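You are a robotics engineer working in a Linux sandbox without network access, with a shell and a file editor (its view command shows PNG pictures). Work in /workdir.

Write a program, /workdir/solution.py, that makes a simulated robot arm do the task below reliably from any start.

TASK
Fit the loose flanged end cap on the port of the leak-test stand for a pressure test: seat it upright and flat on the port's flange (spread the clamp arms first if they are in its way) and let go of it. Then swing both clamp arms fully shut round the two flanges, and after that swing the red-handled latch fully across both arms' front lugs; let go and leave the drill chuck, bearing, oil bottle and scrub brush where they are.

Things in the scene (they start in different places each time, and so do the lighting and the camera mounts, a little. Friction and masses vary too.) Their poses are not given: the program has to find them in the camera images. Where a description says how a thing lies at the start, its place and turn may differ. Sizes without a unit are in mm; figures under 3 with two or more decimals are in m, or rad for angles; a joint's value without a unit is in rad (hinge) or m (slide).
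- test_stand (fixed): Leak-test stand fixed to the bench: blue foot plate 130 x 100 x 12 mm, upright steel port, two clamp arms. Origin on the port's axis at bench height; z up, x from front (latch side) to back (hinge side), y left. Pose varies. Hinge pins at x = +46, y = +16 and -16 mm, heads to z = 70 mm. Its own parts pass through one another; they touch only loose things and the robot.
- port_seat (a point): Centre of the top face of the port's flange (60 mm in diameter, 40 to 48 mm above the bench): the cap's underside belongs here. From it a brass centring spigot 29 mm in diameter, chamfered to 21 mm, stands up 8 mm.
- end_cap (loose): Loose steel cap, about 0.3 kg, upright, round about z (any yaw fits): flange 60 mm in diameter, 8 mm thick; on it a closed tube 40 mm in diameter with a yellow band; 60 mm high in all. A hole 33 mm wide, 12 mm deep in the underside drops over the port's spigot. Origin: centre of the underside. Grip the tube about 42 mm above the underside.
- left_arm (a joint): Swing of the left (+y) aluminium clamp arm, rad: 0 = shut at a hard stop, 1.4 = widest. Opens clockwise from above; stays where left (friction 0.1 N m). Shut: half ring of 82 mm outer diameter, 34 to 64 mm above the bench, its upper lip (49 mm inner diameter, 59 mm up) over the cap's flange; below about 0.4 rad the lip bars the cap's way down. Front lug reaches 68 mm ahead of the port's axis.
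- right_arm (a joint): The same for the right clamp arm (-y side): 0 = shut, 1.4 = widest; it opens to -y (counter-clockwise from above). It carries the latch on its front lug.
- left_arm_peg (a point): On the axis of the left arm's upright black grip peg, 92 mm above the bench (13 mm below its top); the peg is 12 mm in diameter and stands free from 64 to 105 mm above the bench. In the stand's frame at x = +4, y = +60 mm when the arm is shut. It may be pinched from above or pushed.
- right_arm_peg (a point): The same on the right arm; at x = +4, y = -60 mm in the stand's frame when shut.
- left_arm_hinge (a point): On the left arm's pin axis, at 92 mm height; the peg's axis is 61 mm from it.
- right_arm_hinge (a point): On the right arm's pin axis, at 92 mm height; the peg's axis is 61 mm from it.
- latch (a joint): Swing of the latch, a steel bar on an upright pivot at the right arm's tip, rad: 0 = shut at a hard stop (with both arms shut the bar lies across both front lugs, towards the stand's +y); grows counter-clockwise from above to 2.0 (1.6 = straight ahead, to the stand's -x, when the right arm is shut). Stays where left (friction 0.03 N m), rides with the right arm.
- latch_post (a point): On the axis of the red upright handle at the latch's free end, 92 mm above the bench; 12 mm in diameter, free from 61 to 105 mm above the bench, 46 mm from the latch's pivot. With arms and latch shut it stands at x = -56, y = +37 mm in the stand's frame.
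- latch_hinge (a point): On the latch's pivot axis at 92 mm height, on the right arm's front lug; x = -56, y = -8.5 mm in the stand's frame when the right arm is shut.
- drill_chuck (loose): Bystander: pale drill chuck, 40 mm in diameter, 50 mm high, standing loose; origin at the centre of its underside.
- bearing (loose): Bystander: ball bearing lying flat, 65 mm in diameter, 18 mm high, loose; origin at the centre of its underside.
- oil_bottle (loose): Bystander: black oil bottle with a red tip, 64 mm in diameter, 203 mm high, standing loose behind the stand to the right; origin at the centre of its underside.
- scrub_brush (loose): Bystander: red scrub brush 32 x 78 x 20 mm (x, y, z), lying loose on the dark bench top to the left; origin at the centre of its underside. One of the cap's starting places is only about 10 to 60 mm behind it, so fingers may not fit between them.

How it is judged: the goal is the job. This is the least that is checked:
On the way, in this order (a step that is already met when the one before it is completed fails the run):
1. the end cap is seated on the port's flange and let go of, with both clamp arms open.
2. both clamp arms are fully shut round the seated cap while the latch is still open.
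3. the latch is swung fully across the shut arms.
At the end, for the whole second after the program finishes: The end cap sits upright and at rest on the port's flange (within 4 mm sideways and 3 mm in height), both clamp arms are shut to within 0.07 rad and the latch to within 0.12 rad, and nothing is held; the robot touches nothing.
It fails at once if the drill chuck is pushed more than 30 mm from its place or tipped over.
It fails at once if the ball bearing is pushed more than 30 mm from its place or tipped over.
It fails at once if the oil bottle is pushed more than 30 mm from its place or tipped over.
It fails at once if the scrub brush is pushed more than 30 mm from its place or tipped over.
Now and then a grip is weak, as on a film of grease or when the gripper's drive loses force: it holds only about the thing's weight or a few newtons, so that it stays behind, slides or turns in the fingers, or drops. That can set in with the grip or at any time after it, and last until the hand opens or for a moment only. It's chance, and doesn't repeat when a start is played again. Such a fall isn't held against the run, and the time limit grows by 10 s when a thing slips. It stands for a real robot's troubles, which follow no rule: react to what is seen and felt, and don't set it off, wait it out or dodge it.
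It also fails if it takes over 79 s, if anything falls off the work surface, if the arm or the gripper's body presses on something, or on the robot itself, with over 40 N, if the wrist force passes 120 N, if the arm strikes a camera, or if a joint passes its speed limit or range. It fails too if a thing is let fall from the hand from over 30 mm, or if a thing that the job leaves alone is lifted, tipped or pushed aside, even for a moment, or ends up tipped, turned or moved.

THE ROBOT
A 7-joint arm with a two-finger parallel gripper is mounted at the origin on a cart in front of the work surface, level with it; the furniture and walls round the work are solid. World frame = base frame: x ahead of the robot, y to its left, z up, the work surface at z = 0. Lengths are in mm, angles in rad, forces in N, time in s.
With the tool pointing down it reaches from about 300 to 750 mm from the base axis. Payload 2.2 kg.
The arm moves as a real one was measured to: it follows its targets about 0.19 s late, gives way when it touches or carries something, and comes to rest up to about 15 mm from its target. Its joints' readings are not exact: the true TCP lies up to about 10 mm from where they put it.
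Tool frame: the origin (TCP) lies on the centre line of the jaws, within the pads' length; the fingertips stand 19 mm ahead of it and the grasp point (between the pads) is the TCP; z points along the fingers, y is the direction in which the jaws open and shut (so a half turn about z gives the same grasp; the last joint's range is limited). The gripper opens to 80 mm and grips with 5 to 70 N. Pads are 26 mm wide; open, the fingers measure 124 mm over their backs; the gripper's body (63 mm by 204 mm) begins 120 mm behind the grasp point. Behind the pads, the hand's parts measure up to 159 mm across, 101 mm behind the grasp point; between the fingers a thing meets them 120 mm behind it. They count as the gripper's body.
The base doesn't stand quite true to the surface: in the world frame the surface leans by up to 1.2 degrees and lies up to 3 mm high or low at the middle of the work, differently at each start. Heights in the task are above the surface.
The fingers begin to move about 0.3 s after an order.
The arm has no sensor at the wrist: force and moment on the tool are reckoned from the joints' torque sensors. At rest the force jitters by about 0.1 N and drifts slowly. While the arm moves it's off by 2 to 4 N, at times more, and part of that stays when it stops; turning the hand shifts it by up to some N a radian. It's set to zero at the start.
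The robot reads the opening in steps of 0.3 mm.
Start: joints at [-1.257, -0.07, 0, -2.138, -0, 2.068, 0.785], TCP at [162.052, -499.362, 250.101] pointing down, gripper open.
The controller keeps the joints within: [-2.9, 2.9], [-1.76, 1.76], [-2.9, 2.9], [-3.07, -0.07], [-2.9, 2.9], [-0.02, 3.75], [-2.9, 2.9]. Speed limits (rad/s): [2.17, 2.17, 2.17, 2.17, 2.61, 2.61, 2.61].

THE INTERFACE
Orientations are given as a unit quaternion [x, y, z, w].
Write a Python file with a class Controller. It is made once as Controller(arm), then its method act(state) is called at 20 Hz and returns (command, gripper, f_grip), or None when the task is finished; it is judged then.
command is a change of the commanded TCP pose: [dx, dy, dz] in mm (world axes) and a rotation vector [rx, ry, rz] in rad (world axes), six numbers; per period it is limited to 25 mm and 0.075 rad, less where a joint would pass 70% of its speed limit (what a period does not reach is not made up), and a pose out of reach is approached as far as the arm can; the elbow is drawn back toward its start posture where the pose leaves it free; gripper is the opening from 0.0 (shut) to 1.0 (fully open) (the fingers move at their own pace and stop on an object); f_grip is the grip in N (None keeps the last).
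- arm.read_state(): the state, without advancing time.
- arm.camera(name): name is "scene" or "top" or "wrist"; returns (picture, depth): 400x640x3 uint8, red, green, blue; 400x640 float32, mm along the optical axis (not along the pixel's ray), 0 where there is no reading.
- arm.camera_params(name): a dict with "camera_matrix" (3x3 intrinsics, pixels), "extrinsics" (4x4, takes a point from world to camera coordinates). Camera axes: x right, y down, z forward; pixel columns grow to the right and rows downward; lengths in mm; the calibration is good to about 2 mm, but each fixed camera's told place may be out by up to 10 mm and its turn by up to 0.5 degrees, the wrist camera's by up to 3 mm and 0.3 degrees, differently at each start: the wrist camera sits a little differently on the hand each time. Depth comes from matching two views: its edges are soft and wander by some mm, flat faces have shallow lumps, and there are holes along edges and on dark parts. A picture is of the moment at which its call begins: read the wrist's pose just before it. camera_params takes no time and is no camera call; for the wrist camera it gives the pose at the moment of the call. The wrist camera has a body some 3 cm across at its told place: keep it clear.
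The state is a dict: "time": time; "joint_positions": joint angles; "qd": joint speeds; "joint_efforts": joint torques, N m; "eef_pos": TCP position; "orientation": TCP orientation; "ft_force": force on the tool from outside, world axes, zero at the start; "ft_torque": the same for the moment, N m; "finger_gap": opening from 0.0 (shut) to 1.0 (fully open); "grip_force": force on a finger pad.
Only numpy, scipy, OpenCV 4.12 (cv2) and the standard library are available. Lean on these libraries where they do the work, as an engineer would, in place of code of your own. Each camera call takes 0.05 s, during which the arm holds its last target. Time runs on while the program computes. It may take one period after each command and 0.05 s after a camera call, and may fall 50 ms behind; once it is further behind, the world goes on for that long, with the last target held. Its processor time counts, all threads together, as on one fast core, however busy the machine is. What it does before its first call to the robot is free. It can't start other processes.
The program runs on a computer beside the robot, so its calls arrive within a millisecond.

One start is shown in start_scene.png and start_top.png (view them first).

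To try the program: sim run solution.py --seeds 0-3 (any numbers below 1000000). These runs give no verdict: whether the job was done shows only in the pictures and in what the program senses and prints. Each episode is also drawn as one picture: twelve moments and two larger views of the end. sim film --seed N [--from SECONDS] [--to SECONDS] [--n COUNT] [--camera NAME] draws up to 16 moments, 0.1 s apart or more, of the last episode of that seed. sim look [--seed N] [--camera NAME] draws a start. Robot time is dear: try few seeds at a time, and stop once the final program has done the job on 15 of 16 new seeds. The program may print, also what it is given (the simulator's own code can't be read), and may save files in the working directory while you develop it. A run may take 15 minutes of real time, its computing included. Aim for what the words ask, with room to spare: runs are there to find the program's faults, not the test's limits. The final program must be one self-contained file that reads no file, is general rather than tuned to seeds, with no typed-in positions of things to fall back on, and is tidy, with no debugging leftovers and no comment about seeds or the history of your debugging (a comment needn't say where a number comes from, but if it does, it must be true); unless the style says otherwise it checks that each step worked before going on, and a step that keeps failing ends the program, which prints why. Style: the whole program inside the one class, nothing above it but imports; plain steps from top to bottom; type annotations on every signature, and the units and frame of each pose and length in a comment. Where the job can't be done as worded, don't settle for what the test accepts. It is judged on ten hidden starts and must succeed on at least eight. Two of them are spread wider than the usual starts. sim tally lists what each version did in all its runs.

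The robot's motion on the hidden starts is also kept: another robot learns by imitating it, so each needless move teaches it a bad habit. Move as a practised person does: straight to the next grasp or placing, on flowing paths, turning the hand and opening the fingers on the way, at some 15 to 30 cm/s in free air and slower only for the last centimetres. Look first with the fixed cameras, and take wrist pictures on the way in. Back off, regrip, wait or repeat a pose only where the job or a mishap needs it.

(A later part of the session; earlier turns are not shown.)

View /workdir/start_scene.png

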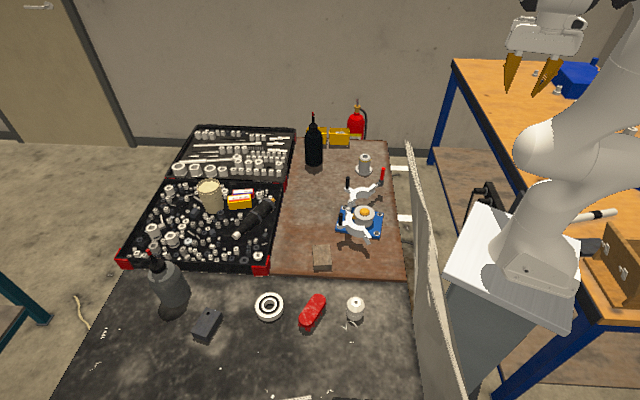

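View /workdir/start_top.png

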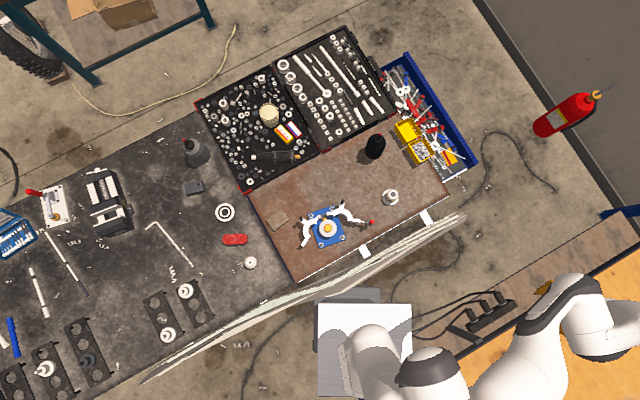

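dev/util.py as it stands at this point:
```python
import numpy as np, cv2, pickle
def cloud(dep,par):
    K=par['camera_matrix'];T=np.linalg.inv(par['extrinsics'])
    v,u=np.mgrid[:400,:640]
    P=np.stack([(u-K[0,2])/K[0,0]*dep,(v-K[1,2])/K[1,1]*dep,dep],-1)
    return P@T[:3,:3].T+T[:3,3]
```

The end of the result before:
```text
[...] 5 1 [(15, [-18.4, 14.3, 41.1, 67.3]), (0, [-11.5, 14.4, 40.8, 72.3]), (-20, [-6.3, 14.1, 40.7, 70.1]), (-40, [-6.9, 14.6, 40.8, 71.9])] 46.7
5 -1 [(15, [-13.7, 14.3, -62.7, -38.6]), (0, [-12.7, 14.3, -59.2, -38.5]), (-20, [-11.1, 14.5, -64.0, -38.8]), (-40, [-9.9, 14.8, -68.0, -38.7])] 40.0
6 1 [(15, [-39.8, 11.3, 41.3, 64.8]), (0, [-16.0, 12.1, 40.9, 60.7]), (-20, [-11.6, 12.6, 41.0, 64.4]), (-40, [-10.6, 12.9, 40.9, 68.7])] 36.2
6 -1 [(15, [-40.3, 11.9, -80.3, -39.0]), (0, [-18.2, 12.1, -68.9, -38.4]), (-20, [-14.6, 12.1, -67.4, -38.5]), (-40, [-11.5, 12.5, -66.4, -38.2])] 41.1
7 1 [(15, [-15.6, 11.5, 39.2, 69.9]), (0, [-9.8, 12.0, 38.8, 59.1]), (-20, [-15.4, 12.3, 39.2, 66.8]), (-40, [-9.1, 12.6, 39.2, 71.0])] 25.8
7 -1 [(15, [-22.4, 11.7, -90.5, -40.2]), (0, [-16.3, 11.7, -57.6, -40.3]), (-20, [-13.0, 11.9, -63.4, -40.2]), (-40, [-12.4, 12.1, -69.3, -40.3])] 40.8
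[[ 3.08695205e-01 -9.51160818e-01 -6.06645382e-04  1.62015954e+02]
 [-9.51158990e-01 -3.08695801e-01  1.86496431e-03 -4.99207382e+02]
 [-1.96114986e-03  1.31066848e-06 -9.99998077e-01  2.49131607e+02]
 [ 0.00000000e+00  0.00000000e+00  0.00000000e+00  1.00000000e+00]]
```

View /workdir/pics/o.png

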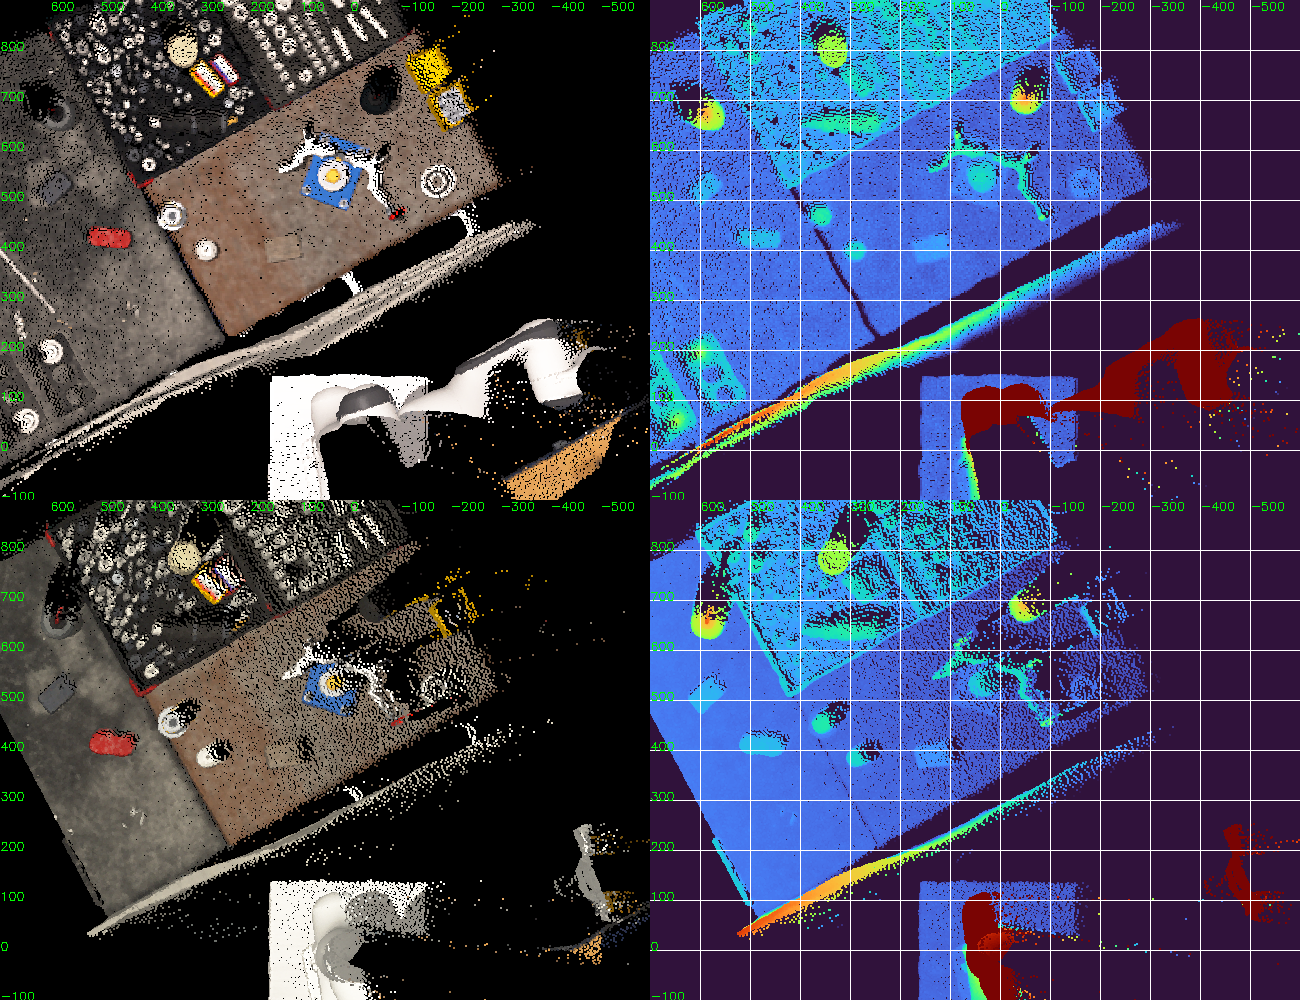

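```bash
cd /workdir; cat > dev/ex1.py <<'E'
import numpy as np, pickle, time, os
from scipy.spatial.transform import Rotation as R
class Controller:
    def __init__(s, arm):
        s.arm=arm; s.g=None; s.log=[]; s.pics=[]; s.grip=1.0
    def act(s, st):
        s.st=st
        if s.g is None:
            s.p=st['eef_pos'].copy(); s.yaw=-1.257; s.g=s.run()
        c=next(s.g,None)
        s.log.append((st,s.p.copy(),s.yaw,s.grip))
        if c is None:
            pickle.dump((s.log,s.pics),open('data/ex1.pkl','wb')); return None
        return c,s.grip,20.
    def shot(s,n):
        st=s.arm.read_state(); p=s.arm.camera_params(n); s.pics.append((n,st,s.arm.camera(n),p))
    def go(s,p,yaw,T,hold=1.0,shots=()):
        p0=s.p.copy();y0=s.yaw;N=int(T*20)
        for i in range(1,N+1):
            u=i/N;u=u**3*(10-15*u+6*u*u)
            q=p0+(np.array(p)-p0)*u;y=y0+(yaw-y0)*u
            c=np.r_[q-s.p,0,0,y-s.yaw];s.p=q;s.yaw=y
            if i in shots: s.shot('wrist')
            yield c
        for i in range(int(hold*20)): yield np.zeros(6)
    def run(s):
        yield from s.go([530,35,230],0,3.5,shots=(40,45,50,55,60)); s.shot('wrist');s.shot('scene');s.shot('top')
        yield from s.go([530,35,150],0,1); s.shot('wrist')
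        s.grip=0.
        yield from s.go([530,35,150],0,1); s.shot('wrist');s.shot('scene')
        yield from s.go([530,35,150],1.2,1.7); s.shot('wrist');s.shot('scene')
        yield from s.go([530,35,150],-1.2,3.2); s.shot('wrist');s.shot('scene')
        yield from s.go([530,135,150],0,1.7); s.shot('wrist')
        s.grip=.8
        yield from s.go([460,355,170],0.5,1.7); s.shot('wrist');s.shot('scene')
        yield from s.go([460,355,110],0.5,1); s.shot('wrist');s.shot('scene')
        for d in ([3,0,0],[3,3,0],[3,3,3],[0,3,3],[0,0,3],[0,0,0]):
            yield from s.go(np.array([460,355,110])+d,0.5,.2,.6)
        s.grip=0.
        yield from s.go([400,450,300],-0.6,1.7); s.shot('scene');s.shot('wrist')
        yield from s.go([400,450,300],1.0,2.2); s.shot('scene');s.shot('wrist')
E
sim run dev/ex1.py --seeds 0; cat > dev/v3.py <<'E'
from util import *
from scipy.spatial.transform import Rotation as R
np.set_printoptions(precision=1,suppress=True,linewidth=200)
log,pics=pickle.load(open('data/ex1.pkl','rb'))
for i,(st,p,y,g) in enumerate(log):
    if i%4==0:
        Rm=R.from_quat(st['orientation']).as_matrix()
        print('%.2f'%st['time'],p,st['eef_pos']-p,'yaw %.2f %.3f'%(y,np.arctan2(Rm[1,0],Rm[0,0])-y),np.degrees(Rm[:2,2]),st['ft_force'],'%.1f'%(st['finger_gap']*80))
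W=[p[2][0][...,::-1] for p in pics if p[0]=='wrist']
print(len(W))
cv2.imwrite('pics/w.png',np.vstack([np.hstack(W[i:i+3]) for i in (1,4,7,10)]))
E
python3 dev/v3.py
```

View /workdir/pics/w.png

```text
seed 0: ran (36.06 s, 0.06 s of it while the program computed)
  peaks (forces smoothed over 0.04 s; joint_speed as a share of its limit): {'wrist_N': 1.63, 'joint_speed': 0.53}
seed 0 drawn, picture: /workdir/pics/film_9_0.png
1 run
0.00 [ 162.  -499.2  249.1] [-0. -0.  0.] yaw -1.26 -0.000 [-0.   0.1] [0. 0. 0.] 80.1
0.20 [ 163.2 -497.5  249.1] [-1.2 -1.7  0.1] yaw -1.25 -0.004 [-0.   0.1] [-0.3 -0.2 -0.2] 80.1
0.40 [ 168.4 -489.9  248.8] [-6.  -9.1  0.2] yaw -1.24 -0.021 [-0.   0.1] [-0.1 -0.7  0.6] 80.1
0.60 [ 179.5 -473.8  248.2] [-12.8 -21.7  -1.4] yaw -1.20 -0.049 [-0.2  0.4] [-0.6 -1.  -0.6] 80.1
0.80 [ 197.4 -447.9  247.3] [-19.5 -35.6  -3.5] yaw -1.14 -0.082 [-0.4  0.8] [-1.1 -0.3 -0.6] 80.1
1.00 [ 222.  -412.1  246. ] [-26.1 -48.1  -2.9] yaw -1.05 -0.112 [-0.8  1. ] [-2.5 -0.3 -0.8] 80.1
1.20 [ 252.7 -367.6  244.4] [-32.8 -58.7  -1.5] yaw -0.95 -0.135 [-1.3  1. ] [-1.4 -0.1 -1.1] 80.1
1.40 [ 288.  -316.3  242.6] [-37.  -65.7  -0.4] yaw -0.83 -0.154 [-1.5  1. ] [-3.   1.1 -0.4] 80.1
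1.60 [ 326.3 -260.7  240.6] [-39.7 -69.1   0.4] yaw -0.70 -0.167 [-1.6  0.9] [-3.   0.8 -1.8] 80.1
1.80 [ 365.7 -203.5  238.5] [-41.7 -68.8   1.1] yaw -0.56 -0.170 [-1.7  0.6] [-4.  -1.7 -0.7] 80.1
2.05 [ 404.  -147.9  236.6] [-33.9 -51.9   1.3] yaw -0.43 -0.124 [-1.5  0.1] [-3.5 -0.5 -0.7] 80.1
2.25 [439.3 -96.6 234.7] [-44.9 -59.4   1.7] yaw -0.31 -0.134 [-1.2 -0.5] [-7.3 -2.  -0.2] 80.1
2.50 [470.  -52.1 233.1] [-44.5 -50.6   1.6] yaw -0.20 -0.108 [-0.7 -0.9] [-6.7 -1.6 -1.2] 80.1
2.75 [494.6 -16.4 231.8] [-37.  -36.6   1.9] yaw -0.12 -0.085 [-0.3 -0.1] [-7.5 -2.5 -0. ] 80.1
3.00 [512.5   9.6 230.9] [-29.  -24.9   1.4] yaw -0.06 -0.058 [-0.3  0.3] [-6.6 -2.6 -1.3] 80.1
3.25 [523.6  25.7 230.3] [-20.9 -15.3   0.4] yaw -0.02 -0.032 [-0.3  0.4] [-7.4 -2.8  0. ] 80.1
3.45 [528.8  33.3 230.1] [-15.6  -8.6  -0.7] yaw -0.00 -0.017 [-0.3  0.5] [-8.6 -2.6  0.9] 80.1
3.65 [530.  35. 230.] [-9.7 -1.8 -1.3] yaw -0.00 -0.001 [-0.3  0.5] [-8.1 -2.6 -1.2] 80.1
3.85 [530.  35. 230.] [-6.6  0.6 -1.9] yaw 0.00 0.006 [-0.3  0.6] [-8.7 -4.2  0. ] 80.1
4.05 [530.  35. 230.] [-5.9  0.3 -2. ] yaw 0.00 0.006 [-0.3  0.7] [-9.  -2.4 -0.5] 80.1
4.25 [530.  35. 230.] [-5.9  0.2 -1.9] yaw 0.00 0.007 [-0.3  0.7] [-8.  -2.4 -0.1] 80.1
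4.45 [530.  35. 230.] [-5.8  0.4 -1.8] yaw 0.00 0.007 [-0.3  0.7] [-8.4 -2.7 -1.3] 80.1
4.65 [530.  35. 230.] [-5.9  0.4 -1.8] yaw 0.00 0.007 [-0.3  0.7] [-8.5 -2.8 -1. ] 80.1
5.00 [530.   35.  227.9] [-5.9  0.6  0.3] yaw 0.00 0.007 [-0.3  0.7] [-9.1 -2.9 -1.3] 80.1
5.20 [530.   35.  211.2] [-6.1  0.4 16.1] yaw 0.00 0.007 [-0.4  0.7] [-9.4 -3.7  0. ] 80.1
5.40 [530.   35.  182.5] [-4.5  0.6 35.6] yaw 0.00 0.007 [-0.6  0.8] [-7.9 -3.8 -0.5] 80.1
5.60 [530.   35.  158.3] [-3.1  0.5 33.4] yaw 0.00 0.006 [-0.7  0.8] [-8.2 -1.7  0.4] 80.1
5.80 [530.   35.  150.1] [-3.6  0.5 12.9] yaw 0.00 0.006 [-1.   0.8] [-9.1 -2.5 -1.3] 80.1
6.00 [530.  35. 150.] [-3.5  0.7 -0.3] yaw 0.00 0.006 [-1.2  0.9] [-7.5 -1.8 -1. ] 80.1
6.20 [530.  35. 150.] [-2.8  0.8 -1. ] yaw 0.00 0.006 [-1.1  0.9] [-7.2 -2.5 -0.8] 80.1
6.40 [530.  35. 150.] [-2.7  0.8 -1. ] yaw 0.00 0.007 [-1.1  0.8] [-7.3 -2.8 -0.9] 80.1
6.60 [530.  35. 150.] [-2.6  0.6 -1.1] yaw 0.00 0.007 [-1.1  0.8] [-7.6 -2.8 -0.3] 80.1
6.80 [530.  35. 150.] [-2.6  0.4 -1.1] yaw 0.00 0.007 [-1.1  0.7] [-8.4 -1.9 -0.5] 80.1
7.05 [530.  35. 150.] [-2.6  0.3 -1.2] yaw 0.00 0.007 [-1.1  0.7] [-8.6 -2.2 -0.7] 80.1
7.25 [530.  35. 150.] [-2.6  0.2 -1.2] yaw 0.00 0.007 [-1.1  0.6] [-8.2 -1.9 -1.2] 80.1
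7.45 [530.  35. 150.] [-2.6  0.1 -1.3] yaw 0.00 0.006 [-1.1  0.6] [-7.6 -2.9 -1.1] 64.4
7.65 [530.  35. 150.] [-2.6 -0.  -1.3] yaw 0.00 0.006 [-1.1  0.6] [-7.  -2.3 -1. ] 44.7
7.85 [530.  35. 150.] [-2.6 -0.1 -1.3] yaw 0.00 0.006 [-1.1  0.5] [-6.7 -2.  -1.1] 24.6
8.05 [530.  35. 150.] [-2.5 -0.2 -1.4] yaw 0.00 0.006 [-1.1  0.5] [-6.4 -1.7 -0.9] 4.9
8.25 [530.  35. 150.] [-2.5 -0.3 -1.4] yaw 0.00 0.006 [-1.   0.5] [-7.  -2.3 -0.3] 0.3
8.45 [530.  35. 150.] [-2.5 -0.4 -1.4] yaw 0.00 0.006 [-1.   0.4] [-7.2 -2.2  0.2] 0.3
8.65 [530.  35. 150.] [-2.5 -0.5 -1.4] yaw 0.00 0.006 [-1.   0.4] [-7.3 -2.6 -0.1] 0.3
8.85 [530.  35. 150.] [-2.5 -0.5 -1.5] yaw 0.00 0.006 [-1.   0.4] [-7.3 -2.3 -0.2] 0.3
9.15 [530.  35. 150.] [-2.5 -0.6 -1.5] yaw 0.01 -0.001 [-1.   0.4] [-7.9 -2.9 -0.2] 0.3
9.35 [530.  35. 150.] [-2.5 -0.4 -1.5] yaw 0.08 -0.068 [-1.   0.4] [-6.8 -2.9 -0.3] 0.3
9.55 [530.  35. 150.] [-2.6  1.1 -1.5] yaw 0.23 -0.187 [-1.   0.3] [-9.1 -3.3 -0.2] 0.3
9.75 [530.  35. 150.] [-2.6  1.4 -1.5] yaw 0.47 -0.285 [-1.   0.3] [-9.  -5.5 -0.6] 0.3
9.95 [530.  35. 150.] [-2.5  1.4 -1.4] yaw 0.73 -0.333 [-1.   0.3] [-8.6 -6.5 -0.6] 0.3
10.15 [530.  35. 150.] [-2.4  1.4 -1.4] yaw 0.97 -0.315 [-1.   0.4] [-7.9 -7.4  0.5] 0.3
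10.35 [530.  35. 150.] [-2.3  1.4 -1.4] yaw 1.12 -0.239 [-1.   0.4] [-9.  -9.8 -0.3] 0.3
10.55 [530.  35. 150.] [-2.3  1.4 -1.4] yaw 1.19 -0.132 [-1.   0.4] [-8.1 -9.6  0.1] 0.3
10.75 [530.  35. 150.] [-2.2  1.4 -1.4] yaw 1.20 -0.051 [-1.   0.4] [ -8.4 -10.2  -0.5] 0.3
10.95 [530.  35. 150.] [-2.2  1.4 -1.4] yaw 1.20 -0.026 [-1.   0.4] [ -7.3 -10.   -1.2] 0.3
11.15 [530.  35. 150.] [-2.2  1.4 -1.4] yaw 1.20 -0.022 [-1.   0.4] [ -7.7 -10.7  -1.8] 0.3
11.35 [530.  35. 150.] [-2.2  1.  -1.4] yaw 1.20 -0.021 [-1.   0.3] [ -8.8 -10.5  -2.1] 0.3
11.55 [530.  35. 150.] [-2.2  0.8 -1.4] yaw 1.20 -0.021 [-1.   0.3] [ -8.2 -10.3  -1.9] 0.3
11.75 [530.  35. 150.] [-2.2  0.8 -1.4] yaw 1.20 -0.020 [-1.   0.3] [ -8.1 -10.7  -1.8] 0.3
12.05 [530.  35. 150.] [-2.2  0.8 -1.4] yaw 1.19 -0.010 [-1.   0.3] [ -8.  -10.7  -2.2] 0.3
12.25 [530.  35. 150.] [-2.2  0.3 -1.4] yaw 1.15 0.032 [-1.   0.3] [-8.  -9.7 -1.2] 0.3
12.45 [530.  35. 150.] [-2.1 -1.1 -1.4] yaw 1.06 0.104 [-1.   0.3] [ -7.3 -10.1  -1.2] 0.3
12.65 [530.  35. 150.] [-2.  -1.6 -1.4] yaw 0.91 0.171 [-1.   0.2] [-7.  -9.6 -0.7] 0.3
12.85 [530.  35. 150.] [-2.1 -1.4 -1.4] yaw 0.71 0.236 [-1.   0.2] [-8.6 -9.1  0.1] 0.3
13.05 [530.  35. 150.] [-2.1 -1.5 -1.5] yaw 0.48 0.290 [-1.   0.2] [-7.7 -7.6 -0.2] 0.3
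13.25 [530.  35. 150.] [-2.1 -1.6 -1.5] yaw 0.21 0.330 [-1.   0.1] [-9.8 -6.5 -1.9] 0.3
13.45 [530.  35. 150.] [-2.1 -1.7 -1.5] yaw -0.07 0.352 [-1.   0.1] [-9.1 -4.4  0.2] 0.3
13.65 [530.  35. 150.] [-2.  -1.8 -1.5] yaw -0.35 0.352 [-1.   0.1] [-8.7 -2.9 -1.6] 0.3
13.85 [530.  35. 150.] [-2.  -1.9 -1.5] yaw -0.60 0.331 [-1.  0.] [-7.1 -0.2  1.6] 0.3
14.05 [530.  35. 150.] [-2.  -2.  -1.5] yaw -0.82 0.292 [-1. -0.] [-5.4  0.5 -0.4] 0.3
14.25 [530.  35. 150.] [-2.  -2.  -1.5] yaw -0.99 0.237 [-0.9 -0. ] [-2.9  1.3 -0.6] 0.3
14.45 [530.  35. 150.] [-2.  -2.1 -1.5] yaw -1.11 0.174 [-0.9 -0. ] [-3.4  0.5 -0.5] 0.3
14.65 [530.  35. 150.] [-2.  -2.1 -1.5] yaw -1.17 0.110 [-0.9 -0.1] [-1.3  1.4 -2.2] 0.3
14.85 [530.  35. 150.] [-2.  -2.1 -1.5] yaw -1.20 0.056 [-0.9 -0.1] [-1.3  0.3 -1. ] 0.3
15.05 [530.  35. 150.] [-2.  -2.1 -1.5] yaw -1.20 0.023 [-0.9 -0.1] [-1.7  0.1  0.2] 0.3
15.25 [530.  35. 150.] [-2.  -2.1 -1.5] yaw -1.20 0.014 [-0.9 -0.1] [-1.9  0.1  0.3] 0.3
15.45 [530.  35. 150.] [-2.  -2.1 -1.5] yaw -1.20 0.012 [-0.9 -0.1] [-1.8 -0.1 -0.4] 0.3
15.65 [530.  35. 150.] [-2.  -2.1 -1.5] yaw -1.20 0.012 [-0.9 -0.1] [-1.7 -0.5 -0.5] 0.3
15.85 [530.  35. 150.] [-2.  -2.1 -1.5] yaw -1.20 0.012 [-0.9 -0.1] [-1.8 -0.1 -0.3] 0.3
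16.05 [530.  35. 150.] [-2.  -2.1 -1.5] yaw -1.20 0.011 [-0.9 -0.1] [-2.  -0.1 -0.6] 0.3
16.35 [530.   37.5 150. ] [-2.  -4.6 -1.5] yaw -1.17 -0.019 [-0.9 -0.1] [-1.9  0.  -0.4] 0.3
16.55 [530.  47. 150.] [ -2.1 -12.7  -1.5] yaw -1.06 -0.126 [-0.9 -0. ] [-0.7  1.3 -0.5] 0.3
16.75 [530.   63.7 150. ] [ -2.7 -21.   -1.5] yaw -0.86 -0.240 [-1. -0.] [-2.2 -0.1 -1.2] 0.3
16.95 [530.  85. 150.] [ -4.3 -26.   -1.5] yaw -0.60 -0.316 [-1.   0.1] [-4.  -1.3 -1.4] 0.3
17.15 [530.  106.3 150. ] [ -7.  -26.   -1.3] yaw -0.34 -0.332 [-1.   0.1] [-5.3 -0.8 -1.6] 0.3
17.35 [530. 123. 150.] [ -8.5 -21.   -0.2] yaw -0.14 -0.283 [-0.8  0.3] [-5.4 -1.1  0.7] 0.3
17.55 [530.  132.5 150. ] [ -8.5 -12.6   0.2] yaw -0.03 -0.187 [-0.7  0.4] [-7.2 -1.9 -0.8] 0.3
17.75 [530. 135. 150.] [-8.  -4.7 -0.3] yaw -0.00 -0.086 [-0.6  0.4] [-8.5 -1.6 -0.2] 0.3
17.95 [530. 135. 150.] [-7.4 -1.4 -0.6] yaw 0.00 -0.036 [-0.6  0.4] [-7.  -3.4  0.4] 0.3
18.15 [530. 135. 150.] [-7.1 -1.  -0.7] yaw 0.00 -0.025 [-0.6  0.4] [-6.5 -3.   0.1] 0.3
18.35 [530. 135. 150.] [-7.2 -0.4 -0.6] yaw 0.00 -0.023 [-0.6  0.4] [-7.5 -4.7 -1.1] 0.3
18.55 [530. 135. 150.] [-7.3 -0.2 -0.6] yaw 0.00 -0.022 [-0.6  0.4] [-7.3 -4.5  0.1] 0.3
18.75 [530. 135. 150.] [-7.2 -0.4 -0.6] yaw 0.00 -0.022 [-0.6  0.4] [-8.  -4.2 -0.7] 0.3
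19.00 [529.6 136.3 150.1] [-6.8 -1.8 -0.8] yaw 0.00 -0.025 [-0.6  0.4] [-7.4 -4.8 -0.6] 0.3
19.20 [525.6 148.8 151.3] [ -3.  -13.4  -1.9] yaw 0.03 -0.050 [-0.6  0.3] [-7.9 -3.  -0.6] 0.3
19.40 [516.3 178.  153.9] [  4.2 -33.8  -4.3] yaw 0.10 -0.094 [-0.6  0.3] [-7.8 -4.8 -0.6] 16.0
19.60 [502.6 221.  157.8] [ 11.2 -50.5  -7.1] yaw 0.20 -0.133 [-0.5  0.4] [-7.6 -4.6 -1.1] 35.7
19.80 [487.4 269.  162.2] [ 14.3 -55.1  -7.8] yaw 0.30 -0.151 [-0.1  0.6] [-6.7 -4.  -0.6] 55.8
20.00 [473.7 312.  166.1] [ 11.3 -49.4  -5.9] yaw 0.40 -0.141 [0.2 0.8] [-9.3 -3.6 -1.6] 63.8
20.20 [464.4 341.2 168.7] [  5.  -35.1  -3.5] yaw 0.47 -0.109 [0.3 0.8] [-8.7 -4.6 -1.2] 64.1
20.40 [460.4 353.7 169.9] [ -1.3 -16.7  -1.9] yaw 0.50 -0.065 [0.3 0.8] [-8.8 -5.7  0.2] 64.1
20.60 [460. 355. 170.] [-4.7 -3.1 -1.4] yaw 0.50 -0.032 [0.1 0.8] [-8.5 -5.6 -0.1] 64.1
20.80 [460. 355. 170.] [-4.5 -0.2 -1.8] yaw 0.50 -0.023 [0.1 0.8] [-9.3 -6.  -0. ] 64.1
21.00 [460. 355. 170.] [-3.2 -1.4 -1.9] yaw 0.50 -0.022 [0.1 0.7] [-9.2 -5.9 -0.2] 64.1
21.20 [460. 355. 170.] [-2.9 -1.6 -1.9] yaw 0.50 -0.021 [0.2 0.6] [-9.5 -5.9  0.2] 64.1
21.40 [460. 355. 170.] [-2.7 -1.7 -2. ] yaw 0.50 -0.020 [0.2 0.5] [-9.  -5.5  0.6] 64.1
21.60 [460.  355.  169.9] [-2.5 -2.  -2. ] yaw 0.50 -0.019 [0.3 0.5] [-8.4 -5.6 -1.1] 64.1
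21.90 [460.  355.  163.8] [-2.2 -2.3  4. ] yaw 0.50 -0.019 [0.3 0.4] [-8.4 -5.3 -0.8] 64.1
22.10 [460.  355.  145.6] [-2.7 -2.9 19.4] yaw 0.50 -0.019 [0.1 0.2] [-9.2 -6.5  0.1] 64.1
22.30 [460.  355.  124.1] [-3.9 -3.5 28.3] yaw 0.50 -0.019 [-0.5 -0.2] [-7.3 -6.8  0.7] 64.1
22.50 [460.  355.  111.6] [-3.3 -2.5 19. ] yaw 0.50 -0.019 [-0.8 -0.2] [-7.5 -6.1 -0.4] 64.1
22.70 [460. 355. 110.] [-3.3 -2.2  3.2] yaw 0.50 -0.020 [-1.1 -0.3] [-7.4 -6.2 -2. ] 64.1
22.90 [460. 355. 110.] [-2.9 -2.  -0.7] yaw 0.50 -0.020 [-1.1 -0.3] [-8.7 -4.9  0.7] 64.1
23.10 [460. 355. 110.] [-2.5 -1.9 -0.7] yaw 0.50 -0.019 [-1.  -0.4] [-8.8 -7.1  0.8] 64.1
23.30 [460. 355. 110.] [-2.3 -2.1 -0.8] yaw 0.50 -0.019 [-0.9 -0.4] [-9.2 -5.9  0.1] 64.1
23.50 [460. 355. 110.] [-2.1 -2.3 -0.8] yaw 0.50 -0.018 [-0.8 -0.5] [-9.2 -5.8  0.2] 64.1
23.70 [460.3 355.  110. ] [-2.3 -2.5 -0.9] yaw 0.50 -0.018 [-0.8 -0.6] [-9.5 -7.1  0.5] 64.1
24.00 [463. 355. 110.] [-4.7 -2.8 -0.9] yaw 0.50 -0.017 [-0.7 -0.6] [-9.5 -6.9 -1.3] 64.1
24.20 [463. 355. 110.] [-3.5 -4.2 -0.9] yaw 0.50 -0.017 [-0.7 -0.6] [-8.1 -6.9 -0.2] 64.1
24.40 [463. 355. 110.] [-3.1 -4.6 -1. ] yaw 0.50 -0.017 [-0.7 -0.7] [-7.9 -7.4  0.1] 64.1
24.60 [463.  355.3 110. ] [-3.2 -4.9 -1. ] yaw 0.50 -0.016 [-0.6 -0.7] [-8.5 -6.1  0.2] 64.1
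24.80 [463. 358. 110.] [-3.2 -7.4 -1. ] yaw 0.50 -0.015 [-0.6 -0.8] [-9.2 -5.2  0.4] 64.1
25.00 [463. 358. 110.] [-4.1 -6.1 -1. ] yaw 0.50 -0.012 [-0.6 -0.8] [-8.1 -6.8 -0.7] 64.1
25.20 [463. 358. 110.] [-4.3 -5.9 -1. ] yaw 0.50 -0.012 [-0.5 -0.8] [-8.9 -6.3 -1.5] 64.1
25.40 [463.  358.  110.3] [-4.  -6.2 -1.3] yaw 0.50 -0.012 [-0.5 -0.8] [-8.1 -6.8 -0.9] 64.1
25.60 [463. 358. 113.] [-3.9 -6.3 -4. ] yaw 0.50 -0.012 [-0.5 -0.9] [-8.5 -6.7 -0.3] 64.1
25.80 [463. 358. 113.] [-3.2 -5.8 -3.3] yaw 0.50 -0.012 [-0.4 -0.8] [-9.3 -6.3  0.7] 64.1
26.00 [463. 358. 113.] [-2.9 -5.7 -3.1] yaw 0.50 -0.012 [-0.3 -0.8] [-9.  -6.4  0.9] 64.1
26.20 [462.7 358.  113. ] [-2.6 -5.8 -3.1] yaw 0.50 -0.012 [-0.3 -0.9] [-9.3 -6.9  0.6] 64.1
26.40 [460. 358. 113.] [ 0.1 -5.7 -3.1] yaw 0.50 -0.012 [-0.3 -0.9] [-9.9 -7.   0.1] 64.1
26.60 [460. 358. 113.] [-0.8 -4.6 -3.1] yaw 0.50 -0.009 [-0.3 -0.9] [-9.7 -7.6 -1.1] 64.1
26.80 [460. 358. 113.] [-0.9 -4.4 -3.1] yaw 0.50 -0.009 [-0.3 -0.9] [-9.2 -7.6 -1.1] 64.1
27.00 [460.  357.7 113. ] [-0.7 -4.4 -3.1] yaw 0.50 -0.009 [-0.3 -0.9] [-9.6 -6.8 -1. ] 64.1
27.20 [460. 355. 113.] [-0.5 -1.9 -3.2] yaw 0.50 -0.009 [-0.3 -1. ] [-9.2 -6.4 -1.2] 64.1
27.40 [460. 355. 113.] [ 0.5 -3.3 -3.2] yaw 0.50 -0.012 [-0.2 -1. ] [-7.6 -6.  -0.9] 64.1
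27.60 [460. 355. 113.] [ 0.8 -3.7 -3.2] yaw 0.50 -0.013 [-0.2 -1. ] [-8.6 -5.7  0.1] 64.1
27.80 [460.  355.  112.7] [ 0.7 -3.6 -2.9] yaw 0.50 -0.012 [-0.2 -1. ] [-9.1 -6.  -0.1] 64.1
28.00 [460. 355. 110.] [ 0.7 -3.6 -0.2] yaw 0.50 -0.012 [-0.2 -1. ] [-9.5 -6.  -0.1] 64.1
28.20 [460. 355. 110.] [ 0.8 -3.7 -0.2] yaw 0.50 -0.012 [-0.2 -1. ] [-9.4 -5.9 -0.5] 64.1
28.40 [460. 355. 110.] [ 0.8 -3.7 -0.2] yaw 0.50 -0.012 [-0.2 -1. ] [-9.1 -5.8 -0.1] 64.1
28.60 [460. 355. 110.] [ 0.8 -3.7 -0.2] yaw 0.50 -0.012 [-0.2 -1. ] [-8.6 -5.8 -0.3] 64.1
28.80 [458.5 357.4 114.8] [ 2.3 -6.1 -5. ] yaw 0.47 0.015 [-0.2 -1.1] [-8.5 -5.5 -0.3] 64.1
29.00 [452.8 366.4 132.7] [  7.2 -13.9 -22.7] yaw 0.37 0.112 [-0.3 -0.9] [-8.2 -7.  -0.5] 57.9
29.20 [442.8 382.3 164.6] [ 15.1 -21.4 -45.2] yaw 0.18 0.217 [ 0.2 -0.5] [-8.6 -6.3 -1.8] 38.5
29.40 [430.  402.5 205. ] [ 19.3 -25.1 -56.7] yaw -0.05 0.288 [ 0.4 -0.4] [-7.2 -4.9 -1.9] 18.5
29.60 [417.2 422.7 245.4] [ 18.9 -24.5 -55.2] yaw -0.28 0.303 [ 0.6 -0.3] [-7.3 -4.5 -2.3] 1.2
29.80 [407.2 438.6 277.3] [ 15.  -20.6 -44.1] yaw -0.47 0.258 [ 0.8 -0.2] [-6.7 -2.6 -1.2] 0.3
30.00 [401.5 447.6 295.2] [  9.6 -13.9 -27.3] yaw -0.57 0.168 [ 0.9 -0.2] [-6.2 -0.8 -1.3] 0.3
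30.20 [400. 450. 300.] [  5.   -6.6 -11.6] yaw -0.60 0.074 [ 0.9 -0.2] [-6.3  0.5 -1.3] 0.3
30.40 [400. 450. 300.] [ 3.3 -4.  -4.4] yaw -0.60 0.027 [ 0.9 -0.2] [-4.6 -0.3 -1. ] 0.3
30.60 [400. 450. 300.] [ 3.1 -4.3 -4. ] yaw -0.60 0.017 [ 0.8 -0.3] [-4.1 -0.7 -0.4] 0.3
30.80 [400. 450. 300.] [ 3.  -4.4 -4.1] yaw -0.60 0.015 [ 0.8 -0.3] [-4.6 -0.5 -0.4] 0.3
31.00 [400. 450. 300.] [ 3.  -4.4 -4.1] yaw -0.60 0.015 [ 0.8 -0.3] [-4.7 -0.8  0.2] 0.3
31.20 [400. 450. 300.] [ 3.  -4.4 -4.1] yaw -0.60 0.015 [ 0.8 -0.3] [-4.4 -0.6  0. ] 0.3
31.50 [400. 450. 300.] [ 3.  -4.4 -4.1] yaw -0.60 0.010 [ 0.8 -0.3] [-4.4 -0.7 -0.2] 0.3
31.70 [400. 450. 300.] [ 3.  -4.4 -4.1] yaw -0.55 -0.035 [ 0.8 -0.3] [-4.5 -0.6 -0.1] 0.3
31.90 [400. 450. 300.] [ 2.8 -4.2 -4.1] yaw -0.43 -0.133 [ 0.8 -0.3] [-3.9 -1.3 -0.7] 0.3
32.10 [400. 450. 300.] [ 2.7 -4.1 -4.1] yaw -0.25 -0.226 [ 0.8 -0.3] [-5.3 -0.5 -1.6] 0.3
32.30 [400. 450. 300.] [ 2.5 -3.9 -4.1] yaw -0.00 -0.300 [ 0.8 -0.3] [-5.3 -0.9 -1.3] 0.3
32.50 [400. 450. 300.] [ 1.4 -3.  -4.1] yaw 0.27 -0.340 [ 0.8 -0.3] [-7.5 -2.8 -1.3] 0.3
32.70 [400. 450. 300.] [ 0.7 -2.3 -4.1] yaw 0.53 -0.340 [ 0.7 -0.2] [-7.4 -3.6 -1.5] 0.3
32.90 [400. 450. 300.] [ 0.8 -2.4 -4.1] yaw 0.75 -0.299 [ 0.7 -0.2] [-9.1 -6.7 -0.4] 0.3
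33.10 [400. 450. 300.] [ 0.8 -2.4 -4. ] yaw 0.90 -0.226 [ 0.7 -0.1] [-9.6 -7.  -0.3] 0.3
33.30 [400. 450. 300.] [ 0.7 -2.3 -4. ] yaw 0.98 -0.137 [ 0.6 -0.1] [-6.6 -8.5 -0.2] 0.3
33.50 [400. 450. 300.] [ 0.7 -2.3 -4. ] yaw 1.00 -0.061 [ 0.6 -0.1] [-8.4 -8.1 -1.5] 0.3
33.70 [400. 450. 300.] [ 0.7 -2.3 -4. ] yaw 1.00 -0.026 [ 0.6 -0.1] [-7.1 -9.3 -0.8] 0.3
33.90 [400. 450. 300.] [ 0.7 -2.3 -4. ] yaw 1.00 -0.019 [ 0.6 -0.1] [ -7.7 -10.1   0.2] 0.3
34.10 [400. 450. 300.] [ 0.7 -2.3 -4. ] yaw 1.00 -0.017 [ 0.6 -0.1] [ -7.9 -10.   -0.4] 0.3
34.30 [400. 450. 300.] [ 0.7 -2.3 -4. ] yaw 1.00 -0.017 [ 0.6 -0.1] [ -7.8 -10.1  -0.2] 0.3
34.50 [400. 450. 300.] [ 0.7 -2.3 -4. ] yaw 1.00 -0.017 [ 0.6 -0.1] [ -7.7 -10.2   0. ] 0.3
15
```

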